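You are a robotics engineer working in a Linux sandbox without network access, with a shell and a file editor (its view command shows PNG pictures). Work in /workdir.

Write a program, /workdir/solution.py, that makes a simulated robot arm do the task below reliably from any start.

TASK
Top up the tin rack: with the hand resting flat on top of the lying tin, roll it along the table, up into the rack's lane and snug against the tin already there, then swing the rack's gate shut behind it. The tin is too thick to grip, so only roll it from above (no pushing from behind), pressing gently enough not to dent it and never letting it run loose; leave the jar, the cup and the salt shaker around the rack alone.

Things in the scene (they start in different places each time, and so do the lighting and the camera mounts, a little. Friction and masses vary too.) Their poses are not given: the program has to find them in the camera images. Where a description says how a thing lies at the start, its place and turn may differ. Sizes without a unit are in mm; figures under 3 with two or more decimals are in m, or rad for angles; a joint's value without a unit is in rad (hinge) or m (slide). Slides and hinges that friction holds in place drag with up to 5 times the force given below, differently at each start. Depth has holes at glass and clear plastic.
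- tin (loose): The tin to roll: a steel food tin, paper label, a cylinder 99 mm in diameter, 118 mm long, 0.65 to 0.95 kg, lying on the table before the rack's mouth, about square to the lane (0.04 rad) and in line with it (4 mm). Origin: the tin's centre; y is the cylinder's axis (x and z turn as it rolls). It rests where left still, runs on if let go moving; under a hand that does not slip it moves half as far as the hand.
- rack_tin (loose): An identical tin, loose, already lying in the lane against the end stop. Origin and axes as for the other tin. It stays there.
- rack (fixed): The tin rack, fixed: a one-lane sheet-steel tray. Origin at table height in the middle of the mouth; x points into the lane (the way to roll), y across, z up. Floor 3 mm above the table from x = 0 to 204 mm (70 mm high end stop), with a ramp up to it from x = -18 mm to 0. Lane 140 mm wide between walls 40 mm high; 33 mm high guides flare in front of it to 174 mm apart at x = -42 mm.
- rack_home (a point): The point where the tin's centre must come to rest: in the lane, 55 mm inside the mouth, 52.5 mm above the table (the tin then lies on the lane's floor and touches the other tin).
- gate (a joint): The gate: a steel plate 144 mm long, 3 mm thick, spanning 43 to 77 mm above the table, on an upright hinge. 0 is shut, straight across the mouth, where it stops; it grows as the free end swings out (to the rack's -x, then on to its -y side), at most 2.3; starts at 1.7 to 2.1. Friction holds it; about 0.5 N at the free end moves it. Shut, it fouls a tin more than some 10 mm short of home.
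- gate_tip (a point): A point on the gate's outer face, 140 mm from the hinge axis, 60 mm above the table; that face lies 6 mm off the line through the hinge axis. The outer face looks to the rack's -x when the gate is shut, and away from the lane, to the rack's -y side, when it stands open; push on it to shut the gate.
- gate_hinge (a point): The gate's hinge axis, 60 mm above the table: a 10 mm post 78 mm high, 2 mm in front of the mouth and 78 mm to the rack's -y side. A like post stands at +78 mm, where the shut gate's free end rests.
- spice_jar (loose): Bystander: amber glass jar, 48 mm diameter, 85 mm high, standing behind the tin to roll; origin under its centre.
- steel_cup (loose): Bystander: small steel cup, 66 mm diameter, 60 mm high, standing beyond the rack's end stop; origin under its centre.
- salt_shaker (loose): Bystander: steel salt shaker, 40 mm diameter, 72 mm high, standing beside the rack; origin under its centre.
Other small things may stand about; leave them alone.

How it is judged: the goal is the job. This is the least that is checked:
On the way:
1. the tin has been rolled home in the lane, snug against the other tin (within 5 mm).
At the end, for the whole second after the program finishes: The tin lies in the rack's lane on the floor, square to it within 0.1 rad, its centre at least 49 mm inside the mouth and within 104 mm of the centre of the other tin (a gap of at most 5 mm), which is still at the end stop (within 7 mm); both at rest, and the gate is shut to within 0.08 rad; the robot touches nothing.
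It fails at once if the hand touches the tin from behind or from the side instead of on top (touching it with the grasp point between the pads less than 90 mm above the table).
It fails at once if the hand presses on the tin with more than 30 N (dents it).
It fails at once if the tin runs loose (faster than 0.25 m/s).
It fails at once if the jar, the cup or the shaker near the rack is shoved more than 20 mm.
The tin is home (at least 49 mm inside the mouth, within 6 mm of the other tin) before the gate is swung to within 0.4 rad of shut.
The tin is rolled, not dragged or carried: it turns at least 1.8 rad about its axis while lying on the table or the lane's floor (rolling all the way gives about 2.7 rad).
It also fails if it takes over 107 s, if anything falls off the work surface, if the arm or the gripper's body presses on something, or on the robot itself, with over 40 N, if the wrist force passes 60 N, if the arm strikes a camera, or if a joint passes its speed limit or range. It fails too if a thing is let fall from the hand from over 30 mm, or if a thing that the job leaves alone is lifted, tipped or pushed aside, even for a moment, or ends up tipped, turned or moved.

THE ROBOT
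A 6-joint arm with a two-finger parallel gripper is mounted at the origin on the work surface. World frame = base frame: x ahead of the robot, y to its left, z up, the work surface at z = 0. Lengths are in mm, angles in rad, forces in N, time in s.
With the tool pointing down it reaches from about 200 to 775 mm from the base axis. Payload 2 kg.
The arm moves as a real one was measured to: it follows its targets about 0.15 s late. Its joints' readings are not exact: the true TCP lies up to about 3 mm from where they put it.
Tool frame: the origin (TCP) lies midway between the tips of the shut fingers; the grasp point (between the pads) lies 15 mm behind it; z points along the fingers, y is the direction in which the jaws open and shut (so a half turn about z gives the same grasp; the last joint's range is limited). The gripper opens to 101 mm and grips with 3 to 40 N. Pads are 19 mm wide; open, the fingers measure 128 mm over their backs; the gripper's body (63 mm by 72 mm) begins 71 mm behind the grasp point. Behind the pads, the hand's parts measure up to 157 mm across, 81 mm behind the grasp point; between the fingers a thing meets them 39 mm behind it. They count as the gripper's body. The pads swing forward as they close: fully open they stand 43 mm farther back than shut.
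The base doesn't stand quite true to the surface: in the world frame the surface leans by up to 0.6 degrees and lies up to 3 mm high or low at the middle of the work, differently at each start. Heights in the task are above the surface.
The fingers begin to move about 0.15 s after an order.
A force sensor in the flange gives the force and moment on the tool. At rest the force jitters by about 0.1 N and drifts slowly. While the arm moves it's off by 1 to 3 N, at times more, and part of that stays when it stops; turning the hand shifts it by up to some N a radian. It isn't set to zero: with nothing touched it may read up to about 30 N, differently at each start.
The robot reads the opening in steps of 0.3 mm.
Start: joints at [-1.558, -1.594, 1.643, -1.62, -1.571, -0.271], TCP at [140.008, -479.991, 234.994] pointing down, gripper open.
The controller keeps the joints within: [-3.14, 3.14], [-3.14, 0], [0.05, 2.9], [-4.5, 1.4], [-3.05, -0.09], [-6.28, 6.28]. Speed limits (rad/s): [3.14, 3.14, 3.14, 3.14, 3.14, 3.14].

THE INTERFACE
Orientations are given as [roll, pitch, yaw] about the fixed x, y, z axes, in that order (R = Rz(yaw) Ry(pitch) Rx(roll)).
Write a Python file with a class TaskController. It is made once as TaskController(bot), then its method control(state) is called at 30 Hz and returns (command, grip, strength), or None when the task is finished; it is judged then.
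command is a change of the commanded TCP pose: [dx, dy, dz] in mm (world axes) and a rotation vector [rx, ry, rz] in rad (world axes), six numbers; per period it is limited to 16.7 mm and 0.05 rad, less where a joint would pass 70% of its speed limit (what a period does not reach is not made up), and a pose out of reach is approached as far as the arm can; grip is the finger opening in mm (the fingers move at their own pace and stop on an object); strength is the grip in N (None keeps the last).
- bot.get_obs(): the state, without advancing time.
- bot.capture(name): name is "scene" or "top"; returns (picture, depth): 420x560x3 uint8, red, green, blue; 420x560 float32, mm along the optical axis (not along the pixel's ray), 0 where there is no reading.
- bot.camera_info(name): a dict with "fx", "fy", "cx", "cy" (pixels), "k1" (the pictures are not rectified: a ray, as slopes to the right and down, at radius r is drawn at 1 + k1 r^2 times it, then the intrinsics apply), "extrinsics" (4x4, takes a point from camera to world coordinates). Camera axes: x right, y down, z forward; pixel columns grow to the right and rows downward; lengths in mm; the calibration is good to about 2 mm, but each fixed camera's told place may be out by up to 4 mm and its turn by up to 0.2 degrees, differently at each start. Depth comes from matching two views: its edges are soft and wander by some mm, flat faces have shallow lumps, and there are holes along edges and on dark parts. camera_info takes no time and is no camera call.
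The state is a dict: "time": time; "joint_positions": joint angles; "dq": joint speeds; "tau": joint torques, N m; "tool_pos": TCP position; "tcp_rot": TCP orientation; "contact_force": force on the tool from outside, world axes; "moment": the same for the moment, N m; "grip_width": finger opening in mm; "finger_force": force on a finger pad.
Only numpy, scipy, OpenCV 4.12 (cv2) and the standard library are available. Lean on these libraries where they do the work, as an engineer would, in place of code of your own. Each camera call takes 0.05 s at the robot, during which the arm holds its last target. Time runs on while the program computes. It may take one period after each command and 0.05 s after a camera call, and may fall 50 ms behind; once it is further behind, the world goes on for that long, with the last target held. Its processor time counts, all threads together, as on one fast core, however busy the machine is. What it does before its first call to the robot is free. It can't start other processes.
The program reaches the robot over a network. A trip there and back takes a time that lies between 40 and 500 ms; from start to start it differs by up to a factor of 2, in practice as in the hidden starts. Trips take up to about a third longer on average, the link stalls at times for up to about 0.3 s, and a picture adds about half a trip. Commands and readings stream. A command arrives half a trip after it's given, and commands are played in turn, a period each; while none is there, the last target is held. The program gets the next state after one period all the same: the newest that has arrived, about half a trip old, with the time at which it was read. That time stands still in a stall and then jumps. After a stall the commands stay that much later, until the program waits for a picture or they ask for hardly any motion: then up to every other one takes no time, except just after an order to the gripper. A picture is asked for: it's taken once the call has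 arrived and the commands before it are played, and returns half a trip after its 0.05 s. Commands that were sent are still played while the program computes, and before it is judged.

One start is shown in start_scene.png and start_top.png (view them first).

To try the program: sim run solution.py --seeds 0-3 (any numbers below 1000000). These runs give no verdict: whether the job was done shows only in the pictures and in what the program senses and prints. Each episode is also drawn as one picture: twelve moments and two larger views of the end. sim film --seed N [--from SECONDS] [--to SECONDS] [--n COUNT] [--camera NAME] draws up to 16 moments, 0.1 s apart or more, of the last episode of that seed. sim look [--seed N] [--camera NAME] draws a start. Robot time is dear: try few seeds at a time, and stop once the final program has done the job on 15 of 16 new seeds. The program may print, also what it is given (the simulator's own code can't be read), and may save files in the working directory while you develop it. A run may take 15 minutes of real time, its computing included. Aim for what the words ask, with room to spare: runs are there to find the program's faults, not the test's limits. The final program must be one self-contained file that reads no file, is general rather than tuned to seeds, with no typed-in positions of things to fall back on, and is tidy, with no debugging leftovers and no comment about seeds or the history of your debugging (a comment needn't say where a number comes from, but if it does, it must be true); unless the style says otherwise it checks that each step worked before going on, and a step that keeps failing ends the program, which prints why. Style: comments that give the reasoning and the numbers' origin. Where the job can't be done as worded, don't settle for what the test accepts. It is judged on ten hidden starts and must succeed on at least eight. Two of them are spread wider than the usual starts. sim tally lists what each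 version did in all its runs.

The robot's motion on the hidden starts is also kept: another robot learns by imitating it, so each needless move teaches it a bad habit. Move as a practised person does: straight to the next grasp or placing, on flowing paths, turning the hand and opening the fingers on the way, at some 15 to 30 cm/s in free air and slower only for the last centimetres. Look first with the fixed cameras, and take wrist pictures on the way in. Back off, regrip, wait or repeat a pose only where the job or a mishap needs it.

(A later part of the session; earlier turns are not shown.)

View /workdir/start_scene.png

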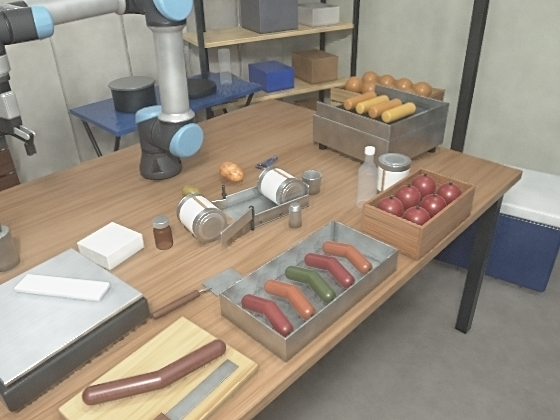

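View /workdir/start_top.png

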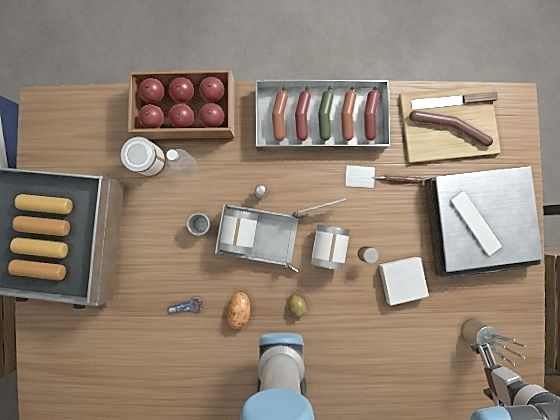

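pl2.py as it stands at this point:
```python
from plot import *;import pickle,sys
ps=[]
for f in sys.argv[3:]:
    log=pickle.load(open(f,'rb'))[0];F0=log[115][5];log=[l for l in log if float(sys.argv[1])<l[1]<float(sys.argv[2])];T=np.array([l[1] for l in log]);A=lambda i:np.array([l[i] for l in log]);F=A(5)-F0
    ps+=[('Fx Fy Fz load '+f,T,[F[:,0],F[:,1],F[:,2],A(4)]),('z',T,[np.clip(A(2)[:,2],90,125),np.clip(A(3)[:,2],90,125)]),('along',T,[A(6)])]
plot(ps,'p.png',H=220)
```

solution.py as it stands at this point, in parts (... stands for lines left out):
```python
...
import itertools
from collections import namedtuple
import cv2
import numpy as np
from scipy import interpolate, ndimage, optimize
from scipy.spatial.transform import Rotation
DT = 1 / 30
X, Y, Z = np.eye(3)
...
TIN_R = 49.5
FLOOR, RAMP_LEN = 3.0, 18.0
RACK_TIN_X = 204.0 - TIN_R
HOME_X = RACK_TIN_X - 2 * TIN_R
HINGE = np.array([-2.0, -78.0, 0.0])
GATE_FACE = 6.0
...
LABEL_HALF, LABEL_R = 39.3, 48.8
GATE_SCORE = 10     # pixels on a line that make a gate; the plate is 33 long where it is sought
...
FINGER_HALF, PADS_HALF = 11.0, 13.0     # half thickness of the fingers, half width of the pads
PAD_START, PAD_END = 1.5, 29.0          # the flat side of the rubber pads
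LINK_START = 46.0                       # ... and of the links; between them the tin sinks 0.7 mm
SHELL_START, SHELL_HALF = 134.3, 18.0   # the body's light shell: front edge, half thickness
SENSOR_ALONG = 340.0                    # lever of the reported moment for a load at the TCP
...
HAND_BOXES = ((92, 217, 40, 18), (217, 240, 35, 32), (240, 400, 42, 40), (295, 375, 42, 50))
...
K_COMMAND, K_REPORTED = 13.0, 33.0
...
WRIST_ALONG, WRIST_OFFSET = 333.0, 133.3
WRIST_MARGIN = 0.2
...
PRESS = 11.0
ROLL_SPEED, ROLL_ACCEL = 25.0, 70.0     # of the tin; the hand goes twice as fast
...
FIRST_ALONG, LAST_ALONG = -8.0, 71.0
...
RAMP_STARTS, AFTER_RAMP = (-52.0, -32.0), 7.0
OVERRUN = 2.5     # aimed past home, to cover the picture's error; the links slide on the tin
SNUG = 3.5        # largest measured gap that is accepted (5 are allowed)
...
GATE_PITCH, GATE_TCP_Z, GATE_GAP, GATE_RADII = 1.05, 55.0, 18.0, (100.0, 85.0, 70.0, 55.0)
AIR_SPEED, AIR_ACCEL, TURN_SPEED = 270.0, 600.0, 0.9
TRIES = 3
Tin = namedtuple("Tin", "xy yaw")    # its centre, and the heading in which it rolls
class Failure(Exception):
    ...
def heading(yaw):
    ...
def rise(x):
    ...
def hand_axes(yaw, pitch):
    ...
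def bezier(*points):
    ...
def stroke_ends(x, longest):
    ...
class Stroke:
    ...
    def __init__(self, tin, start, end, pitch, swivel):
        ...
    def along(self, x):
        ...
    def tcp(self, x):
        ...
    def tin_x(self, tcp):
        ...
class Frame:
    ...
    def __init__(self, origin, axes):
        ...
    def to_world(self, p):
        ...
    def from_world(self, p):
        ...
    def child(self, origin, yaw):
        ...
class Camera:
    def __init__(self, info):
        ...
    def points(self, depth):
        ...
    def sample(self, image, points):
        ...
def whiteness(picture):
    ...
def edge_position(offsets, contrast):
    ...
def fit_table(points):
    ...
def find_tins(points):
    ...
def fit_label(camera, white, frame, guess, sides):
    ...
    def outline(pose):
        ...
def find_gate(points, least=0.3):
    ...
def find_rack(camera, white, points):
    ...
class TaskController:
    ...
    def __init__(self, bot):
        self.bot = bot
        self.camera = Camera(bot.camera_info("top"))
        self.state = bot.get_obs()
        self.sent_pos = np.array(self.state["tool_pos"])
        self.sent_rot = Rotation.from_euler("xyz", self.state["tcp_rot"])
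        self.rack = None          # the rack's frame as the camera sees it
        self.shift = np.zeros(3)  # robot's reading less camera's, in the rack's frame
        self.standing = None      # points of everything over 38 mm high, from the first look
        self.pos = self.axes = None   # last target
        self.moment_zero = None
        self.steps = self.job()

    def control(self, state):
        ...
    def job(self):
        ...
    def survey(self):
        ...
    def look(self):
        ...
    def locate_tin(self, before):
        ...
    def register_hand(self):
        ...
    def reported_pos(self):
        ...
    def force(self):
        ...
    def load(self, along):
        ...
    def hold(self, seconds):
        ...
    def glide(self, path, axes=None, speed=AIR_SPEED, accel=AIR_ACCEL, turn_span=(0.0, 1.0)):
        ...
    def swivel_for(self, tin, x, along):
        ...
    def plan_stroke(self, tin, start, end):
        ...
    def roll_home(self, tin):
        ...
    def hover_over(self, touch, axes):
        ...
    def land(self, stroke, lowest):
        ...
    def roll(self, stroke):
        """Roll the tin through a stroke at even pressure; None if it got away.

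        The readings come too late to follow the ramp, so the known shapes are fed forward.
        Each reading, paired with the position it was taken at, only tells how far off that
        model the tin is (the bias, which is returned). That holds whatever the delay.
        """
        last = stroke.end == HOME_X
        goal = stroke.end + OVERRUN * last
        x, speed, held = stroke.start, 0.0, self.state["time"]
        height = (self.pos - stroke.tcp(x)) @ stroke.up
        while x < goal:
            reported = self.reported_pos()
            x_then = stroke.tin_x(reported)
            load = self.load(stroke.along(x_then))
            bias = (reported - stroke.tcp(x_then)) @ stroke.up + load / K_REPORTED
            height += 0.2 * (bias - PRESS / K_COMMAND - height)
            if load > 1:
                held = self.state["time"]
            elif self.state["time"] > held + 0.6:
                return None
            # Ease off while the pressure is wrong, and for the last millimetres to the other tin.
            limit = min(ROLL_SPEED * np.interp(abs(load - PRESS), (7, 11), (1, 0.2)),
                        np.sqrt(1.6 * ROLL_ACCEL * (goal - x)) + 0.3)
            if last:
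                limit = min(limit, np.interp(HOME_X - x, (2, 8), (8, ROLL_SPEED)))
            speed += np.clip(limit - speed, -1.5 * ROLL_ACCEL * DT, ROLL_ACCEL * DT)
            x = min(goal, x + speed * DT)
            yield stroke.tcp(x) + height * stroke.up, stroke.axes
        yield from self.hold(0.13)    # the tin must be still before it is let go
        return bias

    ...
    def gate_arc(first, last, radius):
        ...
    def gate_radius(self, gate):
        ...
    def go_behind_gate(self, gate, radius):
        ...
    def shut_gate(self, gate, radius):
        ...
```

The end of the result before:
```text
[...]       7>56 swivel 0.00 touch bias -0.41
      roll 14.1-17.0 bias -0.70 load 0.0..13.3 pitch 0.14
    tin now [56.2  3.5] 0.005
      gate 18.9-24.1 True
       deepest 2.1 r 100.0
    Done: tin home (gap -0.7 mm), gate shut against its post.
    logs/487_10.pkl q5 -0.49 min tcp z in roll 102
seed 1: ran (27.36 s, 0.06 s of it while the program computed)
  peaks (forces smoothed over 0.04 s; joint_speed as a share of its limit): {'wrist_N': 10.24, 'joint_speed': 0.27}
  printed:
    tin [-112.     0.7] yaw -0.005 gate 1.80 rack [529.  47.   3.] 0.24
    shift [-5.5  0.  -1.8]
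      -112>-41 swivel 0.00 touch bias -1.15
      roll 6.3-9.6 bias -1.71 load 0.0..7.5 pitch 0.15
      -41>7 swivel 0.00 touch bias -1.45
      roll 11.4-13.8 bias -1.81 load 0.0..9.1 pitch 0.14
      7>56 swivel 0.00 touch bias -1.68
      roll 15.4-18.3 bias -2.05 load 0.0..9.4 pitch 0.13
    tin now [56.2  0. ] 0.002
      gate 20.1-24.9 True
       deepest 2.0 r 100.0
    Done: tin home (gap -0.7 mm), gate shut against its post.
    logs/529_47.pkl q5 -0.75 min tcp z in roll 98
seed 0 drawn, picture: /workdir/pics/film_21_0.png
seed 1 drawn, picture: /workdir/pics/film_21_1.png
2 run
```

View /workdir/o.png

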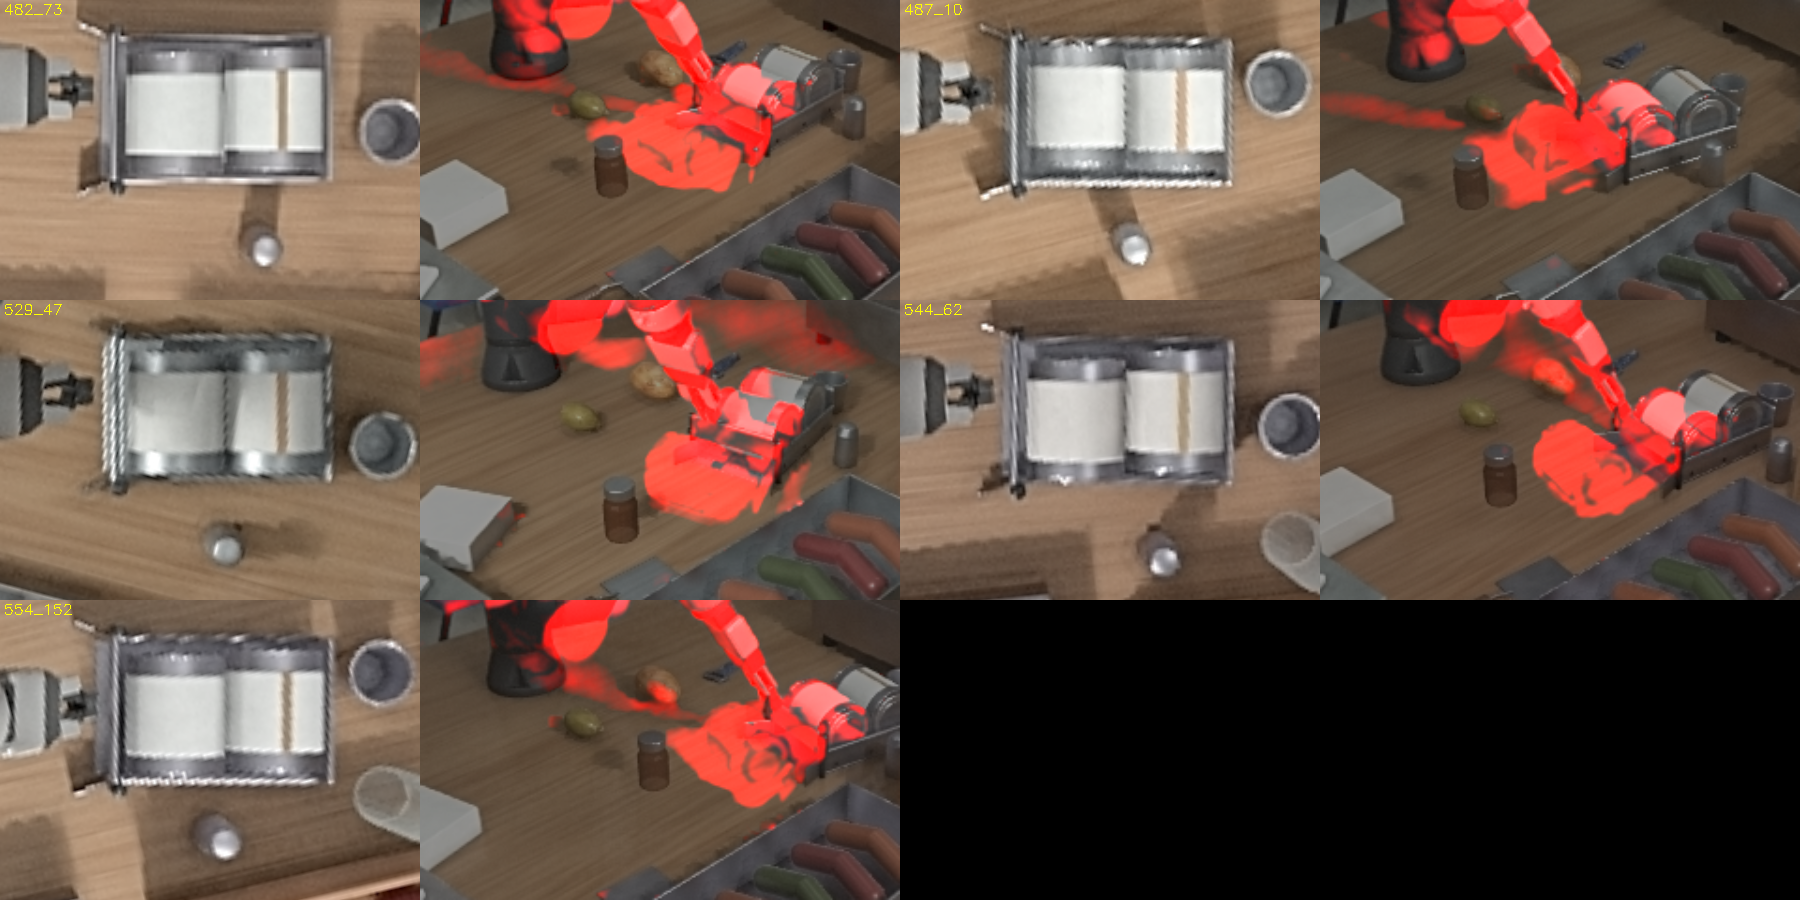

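```bash
cd /workdir; python3 pl2.py 4 26 logs/529_47.pkl logs/487_10.pkl; python3 - <<'E'
import pickle,numpy as np,glob
for f in glob.glob('/workdir/logs/*'):
    log=pickle.load(open(f,'rb'))[0];L=[l for l in log if l[0]=='roll' and l[6]>5 and l[4]!=0];print(f,np.percentile([l[4] for l in L],[0,50,100]).round(1))
E
```

View /workdir/p.png

```text
/workdir/logs/487_10.pkl [ 7.1 10.  13.3]
/workdir/logs/544_62.pkl [ 8.7  9.8 13.4]
/workdir/logs/529_47.pkl [4.7 6.9 9.1]
/workdir/logs/482_73.pkl [ 7.3 10.1 13.7]
/workdir/logs/554_152.pkl [ 2.9  8.4 13. ]
```

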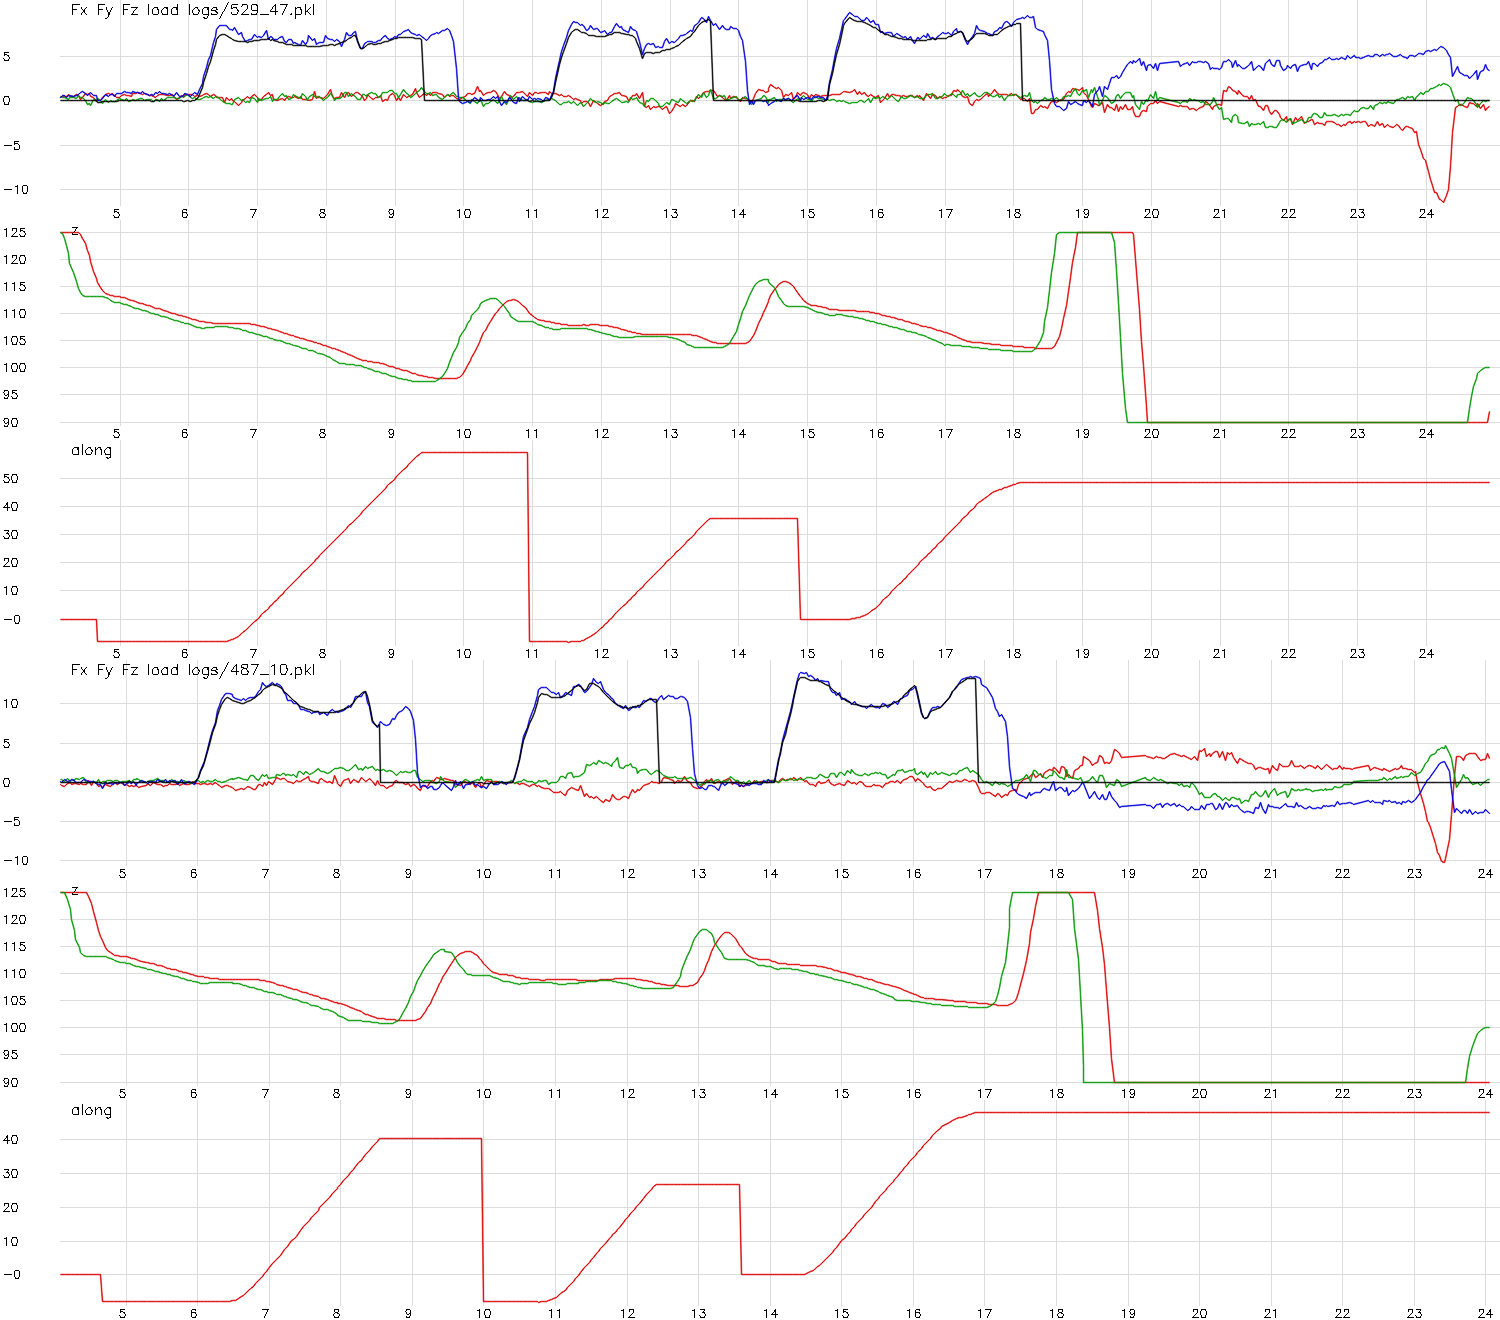

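```bash
cd /workdir; python3 - <<'E'
import pickle,numpy as np
log=pickle.load(open('logs/554_152.pkl','rb'))[0];print([(round(l[6]),round(l[4],1)) for l in log if l[0]=='roll' and l[6]>5 and 0<l[4]<5])
s=open('solution.py').read()
def rep(a,b):
    global s
    assert a in s,a;s=s.replace(a,b)
rep("""            height += 0.2 * (bias - PRESS / K_COMMAND - height)
            if load > 1:
                held = self.state["time"]
""","""            height += 0.2 * (bias - self.squeeze - height)
            if load > 1:
                held = self.state["time"]
                # The arm is softer in some poses; a slow trim (about 3 s) makes up for it.
                self.squeeze = np.clip(self.squeeze + 0.035 * (PRESS - load) * DT, 0.7, 1.3)
""")
rep("        self.moment_zero = None\n","        self.moment_zero = None\n        self.squeeze = PRESS / K_COMMAND    # how far into the tin the hand is aimed\n")
open('solution.py','w').write(s)
E
cat solution.py
```

```text
[(36, np.float64(4.0)), (37, np.float64(3.8)), (38, np.float64(3.6)), (39, np.float64(3.5)), (40, np.float64(3.7)), (40, np.float64(4.0)), (41, np.float64(4.7)), (33, np.float64(4.8)), (34, np.float64(4.1)), (35, np.float64(3.5)), (35, np.float64(2.9)), (36, np.float64(2.9)), (37, np.float64(2.9)), (38, np.float64(2.9)), (39, np.float64(3.0)), (40, np.float64(3.1)), (40, np.float64(3.2)), (41, np.float64(3.8)), (42, np.float64(4.7))]
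"""Roll a tin into its rack under the flat of the hand, then shut the rack's gate.

The shut fingers are laid on their side on top of the tin, pointing down the lane. The
tin travels along them as far as it travels over the table, and they take only 79 mm of
that, so the way is covered in strokes: up to the ramp, over it, and home. The gate is
then swung shut with the fingertips. Units: mm, rad, N, s.
"""
import itertools
from collections import namedtuple

import cv2
import numpy as np
from scipy import interpolate, ndimage, optimize
from scipy.spatial.transform import Rotation

DT = 1 / 30
X, Y, Z = np.eye(3)

# Tin, rack and gate, from the task. Places are in the rack's frame.
TIN_R = 49.5
FLOOR, RAMP_LEN = 3.0, 18.0
RACK_TIN_X = 204.0 - TIN_R
HOME_X = RACK_TIN_X - 2 * TIN_R
HINGE = np.array([-2.0, -78.0, 0.0])
GATE_FACE = 6.0
# The paper label's half length and radius as they measure in the top picture.
LABEL_HALF, LABEL_R = 39.3, 48.8
GATE_SCORE = 10     # pixels on a line that make a gate; the plate is 33 long where it is sought

# The hand, measured with the top camera and by rolling a tin along it. "Along" is the
# distance behind the TCP.
FINGER_HALF, PADS_HALF = 11.0, 13.0     # half thickness of the fingers, half width of the pads
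PAD_START, PAD_END = 1.5, 29.0          # the flat side of the rubber pads
LINK_START = 46.0                       # ... and of the links; between them the tin sinks 0.7 mm
SHELL_START, SHELL_HALF = 134.3, 18.0   # the body's light shell: front edge, half thickness
SENSOR_ALONG = 340.0                    # lever of the reported moment for a load at the TCP
# What hangs out behind the fingers (body, flange, wrist): along from, to, half width, and
# depth below the tool axis. The wrist's figures are generous.
HAND_BOXES = ((92, 217, 40, 18), (217, 240, 35, 32), (240, 400, 42, 40), (295, 375, 42, 50))
# Measured on the tin: N per mm of commanded, and of reported, travel into it.
K_COMMAND, K_REPORTED = 13.0, 33.0

# The arm has a UR5e's dimensions, which match its reported poses: the wrist's centre lies
# this far along the hand, and this far beside the plane in which the arm bends.
WRIST_ALONG, WRIST_OFFSET = 333.0, 133.3
WRIST_MARGIN = 0.2

# Rolling. The ramp needs about 2 N of drive. This pressure gives that amply, and leaves
# 0.8 mm to losing the tin and 1.5 mm to denting it.
PRESS = 11.0
ROLL_SPEED, ROLL_ACCEL = 25.0, 70.0     # of the tin; the hand goes twice as fast
# The tin's run along the fingers: from where the tilted pads' front edge lies on its very
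# top, to 4 mm before it meets the step up to the gripper's body.
FIRST_ALONG, LAST_ALONG = -8.0, 71.0
# The tin bears on the ramp while its centre is between -22 and 0, and must not be let go
# there. The smooth links cannot hold it on the slope either: a stroke that starts in this
# range climbs the steep part (up to -8) on the rubber pads.
RAMP_STARTS, AFTER_RAMP = (-52.0, -32.0), 7.0
OVERRUN = 2.5     # aimed past home, to cover the picture's error; the links slide on the tin
SNUG = 3.5        # largest measured gap that is accepted (5 are allowed)

# Shutting the gate: fingers 60 degrees down, their tips at the plate's mid height. They
# come down GATE_GAP off its face, at one of these distances from the hinge.
GATE_PITCH, GATE_TCP_Z, GATE_GAP, GATE_RADII = 1.05, 55.0, 18.0, (100.0, 85.0, 70.0, 55.0)

AIR_SPEED, AIR_ACCEL, TURN_SPEED = 270.0, 600.0, 0.9
TRIES = 3

Tin = namedtuple("Tin", "xy yaw")    # its centre, and the heading in which it rolls


class Failure(Exception):
    """A step that cannot be completed."""


def heading(yaw):
    return np.array([np.cos(yaw), np.sin(yaw), 0.0])


def rise(x):
    """How far the rack lifts a tin whose centre is at x: up the ramp, round its crest."""
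    slope = np.arctan2(FLOOR, RAMP_LEN)
    if x > -TIN_R * np.sin(slope):
        return FLOOR - TIN_R + np.sqrt(TIN_R ** 2 - min(x, 0.0) ** 2)
    return max(0.0, (x + RAMP_LEN) * np.tan(slope) + TIN_R / np.cos(slope) - TIN_R)


def hand_axes(yaw, pitch):
    """Tool axes, as columns, with the jaws level and the fingers `pitch` below `yaw`."""
    return Rotation.from_euler("ZY", [yaw, np.pi / 2 + pitch]).as_matrix()


def bezier(*points):
    return interpolate.BPoly(np.array(points)[:, None], [0, 1])(np.linspace(0, 1, 200))


def stroke_ends(x, longest):
    """Where the tin is let go on its way from x to home."""
    ends = []
    if x < RAMP_STARTS[0]:
        before_ramp = np.clip(x + longest - 8, *RAMP_STARTS)
        ends += list(np.linspace(x, before_ramp, int(np.ceil((before_ramp - x) / longest)) + 1)[1:])
    if x < AFTER_RAMP - 3:
        ends.append(AFTER_RAMP)
    return ends + [HOME_X]


class Stroke:
    """One roll of the tin from x = start to x = end, in the rack's frame.

    The fingers' underside slopes by `pitch` and lies along the tin's top line. Within that
    plane the hand is turned by `swivel`.
    """

    def __init__(self, tin, start, end, pitch, swivel):
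        self.tin, self.start, self.end, self.swivel = tin, start, end, swivel
        plane = hand_axes(tin.yaw, pitch)
        self.up, self.forward = -plane[:, 0], plane[:, 2]
        self.axes = Rotation.from_rotvec(swivel * self.up).as_matrix() @ plane
        # The last stroke is short. Begun further along, it is past the gap when the tins meet.
        self.first = 0.0 if end == HOME_X else FIRST_ALONG

    def along(self, x):
        return self.first + x - self.start

    def tcp(self, x):
        """Where the fingers just touch the tin when it has rolled to x."""
        along, cos, sin = self.along(x), np.cos(self.swivel), np.sin(self.swivel)
        # Swivelled, the corners of the pads and of the links (20 mm off the axis) reach further.
        tip, pad_end = PAD_START - PADS_HALF * sin, PAD_END * cos + PADS_HALF * sin
        link_start = LINK_START * cos - 20 * sin
        off_flat = max(tip - along, min(along - pad_end, link_start - along), 0.0)
        y = self.tin.xy[1] + (x - self.tin.xy[0]) * np.tan(self.tin.yaw)
        return (np.array([x, y, TIN_R + rise(x)]) + along * self.forward
                + (FINGER_HALF + np.sqrt(TIN_R ** 2 - off_flat ** 2)) * self.up)

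    def tin_x(self, tcp):
        """How far a hand at `tcp` has rolled the tin: half its own travel."""
        ahead = heading(self.tin.yaw)
        origin = self.tcp(self.start)
        return self.start + (tcp - origin) @ ahead / (1 + self.forward @ ahead)


# ---------------------------------------------------------------------------- seeing

class Frame:
    """An origin and axes (columns) in the world."""

    def __init__(self, origin, axes):
        self.origin, self.axes = origin, axes

    def to_world(self, p):
        return self.origin + p @ self.axes.T

    def from_world(self, p):
        return (p - self.origin) @ self.axes

    def child(self, origin, yaw):
        """A frame shifted, and turned about z, within this one."""
        return Frame(self.to_world(origin), self.axes @ Rotation.from_rotvec(yaw * Z).as_matrix())


class Camera:
    def __init__(self, info):
        pose = np.asarray(info["extrinsics"])
        self.frame = Frame(pose[:3, 3], pose[:3, :3])
        self.matrix = np.array([[info["fx"], 0, info["cx"]], [0, info["fy"], info["cy"]], [0, 0, 1]])
        self.distortion = np.array([info["k1"], 0, 0, 0])
        pixels = np.dstack(np.meshgrid(np.arange(560.0), np.arange(420.0)))
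        slopes = cv2.undistortPoints(pixels.reshape(-1, 1, 2), self.matrix, self.distortion)
        self.rays = np.dstack([slopes.reshape(420, 560, 2), np.ones((420, 560))]) @ pose[:3, :3].T

    def points(self, depth):
        """World point of each pixel. Holes land at the camera, far above everything."""
        return self.frame.origin + self.rays * cv2.medianBlur(depth, 3)[..., None]

    def sample(self, image, points):
        """Values of a one-channel image where the world points are drawn."""
        p = self.frame.from_world(points)
        slopes = p[..., :2] / p[..., 2:]
        slopes = slopes * (1 + self.distortion[0] * (slopes ** 2).sum(-1, keepdims=True))
        uv = slopes * np.diag(self.matrix)[:2] + self.matrix[:2, 2]
        return ndimage.map_coordinates(image, [uv[..., 1], uv[..., 0]], order=1, output=float)


def whiteness(picture):
    """The weakest colour channel: high on paper, low on wood, steel and the stripe."""
    return cv2.min(cv2.min(picture[..., 0], picture[..., 1]), picture[..., 2])


def edge_position(offsets, contrast):
    """Sub-pixel place of the contrast's peak, along the last axis."""
    weight = np.clip(contrast - 0.6 * contrast.max(-1, keepdims=True), 0, None) + 1e-9
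    return weight @ offsets / weight.sum(-1)


def fit_table(points):
    """A frame lying in the work surface, fitted within the arm's reach."""
    p = points[::3, ::3].reshape(-1, 3)
    p = p[(np.hypot(p[:, 0], p[:, 1]) < 775) & (abs(p[:, 2]) < 25)]
    basis = np.c_[p[:, :2], np.ones(len(p))]
    plane = np.array([0, 0, np.median(p[:, 2])])
    for tolerance in (8, 5, 3, 3):
        on = abs(basis @ plane - p[:, 2]) < tolerance
        plane = np.linalg.lstsq(basis[on], p[on, 2], rcond=None)[0]
    return Frame(plane[2] * Z, Rotation.from_rotvec([plane[1], -plane[0], 0]).as_matrix())


def find_tins(points):
    """Centres of the blobs that are shaped like the top of a lying tin."""
    high = ((points[..., 2] > 78) & (points[..., 2] < 115)).astype(np.uint8)
    _, labels, stats, _ = cv2.connectedComponentsWithStats(
        cv2.morphologyEx(high, cv2.MORPH_OPEN, np.ones((3, 3))), connectivity=4)
    found = []
    for label in np.flatnonzero((stats[:, 4] > 500) & (stats[:, 4] < 2500)):
        p = points[labels == label]
        centre, size, angle = cv2.minAreaRect(p[:, :2].astype(np.float32))
        # Above 78 mm a lying tin is about 80 mm wide.
        if not (65 < min(size) < 105 and 100 < max(size) < 140):
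            continue
        across = heading(np.radians(angle + 90 * (size[0] > size[1])))
        radius = np.hypot((p[:, :2] - centre) @ across[:2], p[:, 2] - TIN_R)
        if np.median(abs(radius - TIN_R)) < 4.5:
            found.append(Tin(np.array(centre), np.arctan2(across[1], across[0])))
    return found


def fit_label(camera, white, frame, guess, sides):
    """Refine a tin's pose in `frame` on its label's outline; depth edges wander too much.

    `sides` names the silhouettes to use: -1 the rear one, +1 the front one.
    """
    eye, height = frame.from_world(camera.frame.origin), TIN_R + rise(guess.xy[0])

    def outline(pose):
        centre, ahead, axis = np.r_[pose[:2], height], heading(pose[2]), heading(pose[2] + np.pi / 2)
        sight = eye - centre
        view = np.arctan2(sight @ ahead, sight[2])
        graze = np.arccos(TIN_R / np.hypot(sight @ ahead, sight[2]))
        points, normals = [], []
        for side in sides:
            normal = np.sin(view + side * graze) * ahead + np.cos(view + side * graze) * Z
            points.append(centre + LABEL_R * normal + np.outer(np.linspace(-32, 32, 22), axis))
            normals.append(np.tile(normal, (22, 1)))
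        arc = view + np.linspace(-1, 1, 22)
        rim = centre + TIN_R * (np.outer(np.sin(arc), ahead) + np.outer(np.cos(arc), Z))
        for end in (-1, 1):
            points.append(rim + end * LABEL_HALF * axis)
            normals.append(np.tile(end * axis, (22, 1)))
        return np.vstack(points), np.vstack(normals)

    pose = np.r_[guess.xy, guess.yaw]
    for reach in (8, 4):
        points, normals = outline(pose)
        offsets = np.arange(-reach, reach + 0.01, 0.25)
        inside, outside = (
            camera.sample(white, frame.to_world(points[:, None] + normals[:, None] * o[:, None]))
            for o in (offsets - 2, offsets + 2))
        edges = points + normals * edge_position(offsets, inside - outside)[:, None]
        seen = (inside - outside).max(1) > 12
        if min(seen[:-44].mean(), seen[-44:].mean()) < 0.3:
            return guess
        pose = optimize.least_squares(
            lambda x: ((outline(x)[0] - edges) * normals).sum(1)[seen], pose,
            loss="cauchy", f_scale=0.7, x_scale=[1, 1, 0.02], xtol=1e-5, ftol=1e-4).x
    return Tin(pose[:2], pose[2])


def find_gate(points, least=0.3):
    """The gate's angle (`least` or more) and its score, from points in the rack's frame."""
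    p = points[(points[..., 2] > 40) & (points[..., 2] < 90)] - HINGE
    radius = np.hypot(p[:, 0], p[:, 1])
    p = p[(radius > 40) & (radius < 140)]
    angles = np.arange(least, 2.35, 0.01)
    along = p[:, :2] @ np.array([-np.sin(angles), np.cos(angles)])
    # The plate's middle lies 1.5 mm inside its outer face.
    off = p[:, :2] @ np.array([-np.cos(angles), -np.sin(angles)]) - (GATE_FACE - 1.5)
    # A plate has points on its line and none beside it, which tells it from a tin.
    score = ((along > 0) * (np.exp(-(off / 4) ** 2) - (abs(abs(off) - 12) < 3))).sum(0)
    return angles[score.argmax()], score.max()


def find_rack(camera, white, points):
    """The rack's frame, the loose tin's pose in it and the gate's angle, or None.

    Both tins lie in line with the lane, one at its end stop. The open gate tells which.
    """
    table = fit_table(points)
    tins = find_tins(table.from_world(points))
    candidates = []
    for loose, racked in itertools.permutations(tins, 2):
        line = racked.xy - loose.xy
        distance, yaw = np.hypot(*line), np.arctan2(line[1], line[0])
        if 190 < distance < 380 and max(abs(np.sin(t.yaw - yaw)) for t in (loose, racked)) < 0.3:
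            rough = table.child(np.r_[racked.xy, 0] - RACK_TIN_X * heading(yaw), yaw)
            candidates.append((find_gate(rough.from_world(points), 1.5)[1], distance, rough))
    score, distance, rough = max(candidates, key=lambda c: c[0], default=(0, 0, None))
    if score < GATE_SCORE:
        return None
    loose = fit_label(camera, white, rough, Tin(np.array([RACK_TIN_X - distance, 0]), 0.0), (-1, 1))
    # The end stop confuses the racked tin's front silhouette.
    racked = fit_label(camera, white, rough, Tin(np.array([RACK_TIN_X, 0]), 0.0), (-1,))
    line = racked.xy - loose.xy
    yaw = (np.arctan2(line[1], line[0]) + racked.yaw) / 2
    rack = rough.child(np.r_[racked.xy, 0] - RACK_TIN_X * heading(yaw), yaw)
    tin = Tin(rack.from_world(rough.to_world(np.r_[loose.xy, 0]))[:2], loose.yaw - yaw)
    return rack, tin, find_gate(rack.from_world(points), 1.5)[0]


# ---------------------------------------------------------------------------- acting

class TaskController:
    """Steps are generators that yield one target pose, in the rack's frame, a period."""
< truncated lines 315-367 >
...     gate = angle if score > GATE_SCORE else 0.3
            yield from self.go_behind_gate(gate, radius)
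        raise Failure("the gate would not shut")

    # Sensing

    def survey(self):
        """Find the rack; returns the loose tin's pose and the gate's angle."""
        for _ in range(TRIES):
            picture, depth = self.bot.capture("top")
            points = self.camera.points(depth)
            found = find_rack(self.camera, whiteness(picture), points)
            if found is not None:
                self.rack, tin, gate = found
                points = self.rack.from_world(points)
                x, y, z = np.moveaxis(points, -1, 0)
                loose_tin = (abs(x - tin.xy[0]) < TIN_R + 10) & (abs(y - tin.xy[1]) < 70)
                self.standing = points[(z > 38) & (z < 200) & (abs(y) < 260) & (abs(x) < 600) & ~loose_tin]
                self.pos = self.rack.from_world(self.sent_pos)
                self.axes = self.rack.axes.T @ self.sent_rot.as_matrix()
                return tin, gate
        raise Failure("could not find the two tins and the gate")

    def look(self):
        """Whiteness, and points in the rack's frame, from a new top picture."""
        picture, depth = self.bot.capture("top")
        return whiteness(picture), self.rack.from_world(self.camera.points(depth))

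    def locate_tin(self, before):
        """The rolled tin's pose, with the hand out of the way."""
        for _ in range(TRIES):
            white, points = self.look()
            x, y, z = np.moveaxis(points, -1, 0)
            # Above 88 mm, and short of the lane's middle, there is nothing but this tin.
            crown = (z > 88) & (z < 110) & (abs(y) < 75) & (x > before.xy[0] - 110) & (x < 104)
            if crown.sum() > 300:
                guess = Tin(np.array([x[crown].mean(), y[crown].mean()]), before.yaw)
                # In the lane, the other tin hides the front silhouette.
                return fit_label(self.camera, white, self.rack, guess, (-1,) if guess.xy[0] > 0 else (-1, 1))
        raise Failure("lost sight of the tin")

    def register_hand(self):
        """Measure, on the hand's light shell, where the camera sees the hovering hand.

        Camera and joint readings may disagree by some 10 mm: too much for placing a stroke
        on the fingers, or for feeling only the last millimetres to the tin and the post.
        """
        hand = Frame(self.pos, self.axes)     # x points down through the hand
        offsets = np.arange(-14, 14.01, 0.25)
        across, along = np.meshgrid(np.arange(-16.0, 17), offsets - SHELL_START)
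        for _ in range(TRIES):
            white, points = self.look()
            p = hand.from_world(points[points[..., 2] > 110])
            face = p[(abs(p[:, 1]) < 22) & (abs(p[:, 2] + SHELL_START + 32) < 16)
                     & (abs(p[:, 0] + SHELL_HALF) < 14)]
            if len(face) < 50:
                continue
            level = np.median(face[:, 0])
            # The dark body ahead of the shell is 4 mm lower; the edge is drawn in between.
            grid = np.dstack([np.full_like(along, level + 2), across, along])
            shell, body = (self.camera.sample(white, self.rack.to_world(hand.to_world(grid + o * Z))).mean(1)
                           for o in (-2, 2))
            if (shell - body).max() > 20:
                error = self.axes @ [level + SHELL_HALF, 0, edge_position(offsets, shell - body)]
                self.shift, self.pos = self.shift - error, self.pos + error
                return
        raise Failure("could not see the hand above the tin")

    def reported_pos(self):
        return self.rack.from_world(self.state["tool_pos"]) - self.shift

    def force(self):
        return self.state["contact_force"] @ self.rack.axes

    def load(self, along):
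        """Pressure on the tin. On its long lever the moment is far cleaner than the force."""
        moment = (self.state["moment"] - self.moment_zero) @ self.rack.axes @ self.axes[:, 1]
        return -1000 * moment / (SENSOR_ALONG - along)

    # Moving

    def hold(self, seconds):
        for _ in range(round(seconds / DT)):
            yield self.pos, self.axes

    def glide(self, path, axes=None, speed=AIR_SPEED, accel=AIR_ACCEL, turn_span=(0.0, 1.0)):
        """Follow a path from rest to rest, turning to `axes` over a share of the time."""
        length = np.r_[0, np.cumsum(np.linalg.norm(np.diff(path, axis=0), axis=1))]
        first = self.axes
        turn = Rotation.from_matrix((first if axes is None else axes) @ first.T).as_rotvec()
        ramp = 1.5 * min(speed / accel, np.sqrt(length[-1] / accel))
        duration = max(length[-1] / speed + ramp, 2 * ramp,
                       np.linalg.norm(turn) / TURN_SPEED / np.diff(turn_span)[0])
        count = int(np.ceil(duration / DT))
        share = (np.arange(count) + 0.5) / count
        pace = 1 - np.cos(np.pi * np.minimum(np.minimum(share, 1 - share) * duration / ramp, 1))
        distances = np.cumsum(pace) / pace.sum() * length[-1]
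        turned = (1 - np.cos(np.pi * np.interp(share + 0.5 / count, turn_span, (0, 1)))) / 2
        for distance, part in zip(distances, turned):
            yield (np.array([np.interp(distance, length, c) for c in path.T]),
                   Rotation.from_rotvec(part * turn).as_matrix() @ first)

    # Rolling

    def swivel_for(self, tin, x, along):
        """The turn of the hand off the tin's heading that the wrist needs with the tin at x.

        A flat hand square to the arm's plane is singular, and beyond that the wrist would
        flip down towards the table. This keeps it WRIST_MARGIN short of there.
        """
        for swivel in np.arange(0, 0.5, 0.02):
            ahead = heading(tin.yaw + swivel)
            wrist = self.rack.to_world(np.array([x + along, tin.xy[1], 0]) - WRIST_ALONG * ahead)
            plane = np.arctan2(wrist[1], wrist[0]) - np.arcsin(WRIST_OFFSET / np.hypot(*wrist[:2]))
            if self.rack.axes @ ahead @ heading(plane) < -np.sin(WRIST_MARGIN):
                return swivel
        raise Failure("the wrist cannot lay the hand along this lane")

    def plan_stroke(self, tin, start, end):
        """The flattest stroke whose body and wrist pass 12 mm over the jar and the like.

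        At the steepest pitch tried, the grasp point still stays over 95 mm high.
        """
        swivel = self.swivel_for(tin, end, end - start)
        for pitch in np.arange(0.10, 0.235, 0.01):
            stroke = Stroke(tin, start, end, pitch, swivel)
            p = np.vstack([Frame(stroke.tcp(x), stroke.axes).from_world(self.standing[self.standing[:, 2] > 65])
                           for x in np.linspace(start, end, 4)])
            p = p[abs(p[:, 1]) < 60]
            hits = sum(np.sum((-p[:, 2] > near - 10) & (-p[:, 2] < far + 10)
                              & (abs(p[:, 1]) < width + 10) & (p[:, 0] < depth + 12))
                       for near, far, width, depth in HAND_BOXES)
            if hits < 5:      # a few stray points are depth noise
                return stroke
        raise Failure("no room behind the tin to lay the hand flat")

    def roll_home(self, tin):
        """Roll the tin home stroke by stroke; a mishap ends it early."""
        # Swivelled, a corner of the body's step meets the tin sooner: 40 mm for each rad.
        longest = LAST_ALONG - FIRST_ALONG - 40 * self.swivel_for(tin, RAMP_STARTS[1], LAST_ALONG)
        ends = stroke_ends(tin.xy[0], longest)
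        strokes = [self.plan_stroke(tin, *span) for span in zip([tin.xy[0]] + ends, ends)]
        bias = None       # how much higher than modelled the tin is felt
        for stroke in strokes:
            touch, up = stroke.tcp(stroke.start), stroke.up
            if bias is None:
                yield from self.hover_over(touch, stroke.axes)
                yield from self.glide(bezier(self.pos, touch + 3.5 * up))
            else:
                # Straight off the tin and straight on again: sliding would set it rolling.
                lift, land = self.pos, touch + (bias + 0.6) * up
                yield from self.glide(bezier(lift, lift + 5 * up, lift + 11 * up, land + 10 * up, land + 4 * up, land),
                                      stroke.axes, accel=400, turn_span=(0.2, 0.8))
            if not (yield from self.land(stroke, -7.0 if bias is None else bias - 2.5)):
                return
            bias = yield from self.roll(stroke)
            if bias is None:
                return

    def hover_over(self, touch, axes):
        """Arc to 14 mm over the tin, then register the hand and zero the sensor there."""
        hover = touch + 14 * Z
        # Leave upwards, clear of whatever stands near, and arrive from straight above.
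        high = max(self.pos[2] + 30, hover[2] + 100)
        yield from self.glide(bezier(self.pos, np.r_[self.pos[:2], high], np.r_[hover[:2], high], hover),
                              axes, turn_span=(0.05, 0.85))
        yield from self.hold(0.17)    # the arm's lag
        self.register_hand()
        self.moment_zero = self.bot.get_obs()["moment"]

    def land(self, stroke, lowest):
        """Lower the fingers until they bear on the tin; False if it is not there by `lowest`.

        The target never leads the reported position by more than 1.2 mm, which caps the
        force near 16 N however late the readings come.
        """
        touch = stroke.tcp(stroke.start)
        height = (self.pos - touch) @ stroke.up
        deadline = self.state["time"] + 8
        while True:
            offset = self.reported_pos() - touch
            reported = offset @ stroke.up
            # Until the arm has arrived, the readings are still those of the last stroke.
            if np.linalg.norm(offset - height * stroke.up) < 3:
                if self.load(stroke.first) > 3:
                    return True
                if reported < lowest:
                    return False
                height = min(height, max(height - 6 * DT, reported - 1.2))
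            if self.state["time"] > deadline:
                return False
            yield touch + height * stroke.up, stroke.axes

    def roll(self, stroke):
        """Roll the tin through a stroke at even pressure; None if it got away.

        The readings come too late to follow the ramp, so the known shapes are fed forward.
        Each reading, paired with the position it was taken at, only tells how far off that
        model the tin is (the bias, which is returned). That holds whatever the delay.
        """
        last = stroke.end == HOME_X
        goal = stroke.end + OVERRUN * last
        x, speed, held = stroke.start, 0.0, self.state["time"]
        height = (self.pos - stroke.tcp(x)) @ stroke.up
        while x < goal:
            reported = self.reported_pos()
            x_then = stroke.tin_x(reported)
            load = self.load(stroke.along(x_then))
            bias = (reported - stroke.tcp(x_then)) @ stroke.up + load / K_REPORTED
            height += 0.2 * (bias - self.squeeze - height)
            if load > 1:
                held = self.state["time"]
                # The arm is softer in some poses; a slow trim (about 3 s) makes up for it.
                self.squeeze = np.clip(self.squeeze + 0.035 * (PRESS - load) * DT, 0.7, 1.3)
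            elif self.state["time"] > held + 0.6:
                return None
            # Ease off while the pressure is wrong, and for the last millimetres to the other tin.
            limit = min(ROLL_SPEED * np.interp(abs(load - PRESS), (7, 11), (1, 0.2)),
                        np.sqrt(1.6 * ROLL_ACCEL * (goal - x)) + 0.3)
            if last:
                limit = min(limit, np.interp(HOME_X - x, (2, 8), (8, ROLL_SPEED)))
            speed += np.clip(limit - speed, -1.5 * ROLL_ACCEL * DT, ROLL_ACCEL * DT)
            x = min(goal, x + speed * DT)
            yield stroke.tcp(x) + height * stroke.up, stroke.axes
        yield from self.hold(0.13)    # the tin must be still before it is let go
        return bias

    # The gate

    @staticmethod
    def gate_arc(first, last, radius):
        """TCPs at which the fingertips touch the gate's outer face as it swings between angles."""
        angles = np.linspace(first, last, 100)
        outward = -np.c_[np.cos(angles), np.sin(angles), 0 * angles]
        # Corners of that part of the shut pads which is below the gate's top.
        corners = np.array(list(itertools.product((-FINGER_HALF, FINGER_HALF), (-PADS_HALF, PADS_HALF), (0, -20))))
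        reach = -(outward @ hand_axes(0.0, GATE_PITCH) @ corners.T).min(1, keepdims=True)
        return HINGE + GATE_TCP_Z * Z + radius * np.cross(outward, Z) + (GATE_FACE + reach) * outward

    def gate_radius(self, gate):
        """The longest lever at which the fingertips find room behind the gate."""
        beyond = self.standing[(self.standing - HINGE) @ -heading(gate) > GATE_FACE + 12]
        beyond = beyond[beyond[:, 1] < HINGE[1] - 12]
        for radius in GATE_RADII:
            start = self.gate_arc(gate + GATE_GAP / radius, 0, radius)[0]
            # The slanted fingers reach 25 mm around the TCP below 80 mm; 10 mm are to spare.
            if np.sum(np.linalg.norm(beyond[:, :2] - start[:2], axis=1) < 35) < 5:
                break
        return radius

    def go_behind_gate(self, gate, radius):
        """Lift off, arc over the rack while turning the fingers down, and drop behind the gate."""
        target = self.gate_arc(gate + GATE_GAP / radius, 0, radius)[0]
        yield from self.glide(
            bezier(self.pos, self.pos + 20 * Z, np.r_[self.pos[:2], 160], np.r_[target[:2], 175],
                   target + 60 * Z, target), hand_axes(0.0, GATE_PITCH), turn_span=(0.12, 0.85))

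    def shut_gate(self, gate, radius):
        """Swing the gate round, feel for its stop and lift away; True if the stop was felt."""
        # The swing ends 3 mm short of the stop, which is more than the registration's error.
        arc = self.gate_arc(gate + GATE_GAP / radius, 3.0 / radius, radius)
        yield from self.glide(arc, speed=150, accel=400)
        stop = self.gate_arc(0, 0, radius)[0, 0]
        x, drag, felt = self.pos[0], self.force()[0], False
        deadline = self.state["time"] + 6
        while not felt and x < stop + 8 and self.state["time"] < deadline:
            reported = self.reported_pos()[0]
            # The hinge's drag and the sensor's offset are read as the hand slows down.
            if reported < arc[-1, 0] - 1.0:
                drag = self.force()[0]
            felt = drag - self.force()[0] > 4
            # As in landing, the target's lead over the reported position caps the force.
            x = max(x, min(x + 6 * DT, reported + 1.6))
            yield np.r_[x, self.pos[1:]], self.axes
        yield from self.glide(bezier(self.pos, self.pos - 15 * X, self.pos - 20 * X + 45 * Z))
        return felt and abs(reported - stop) < 6
```

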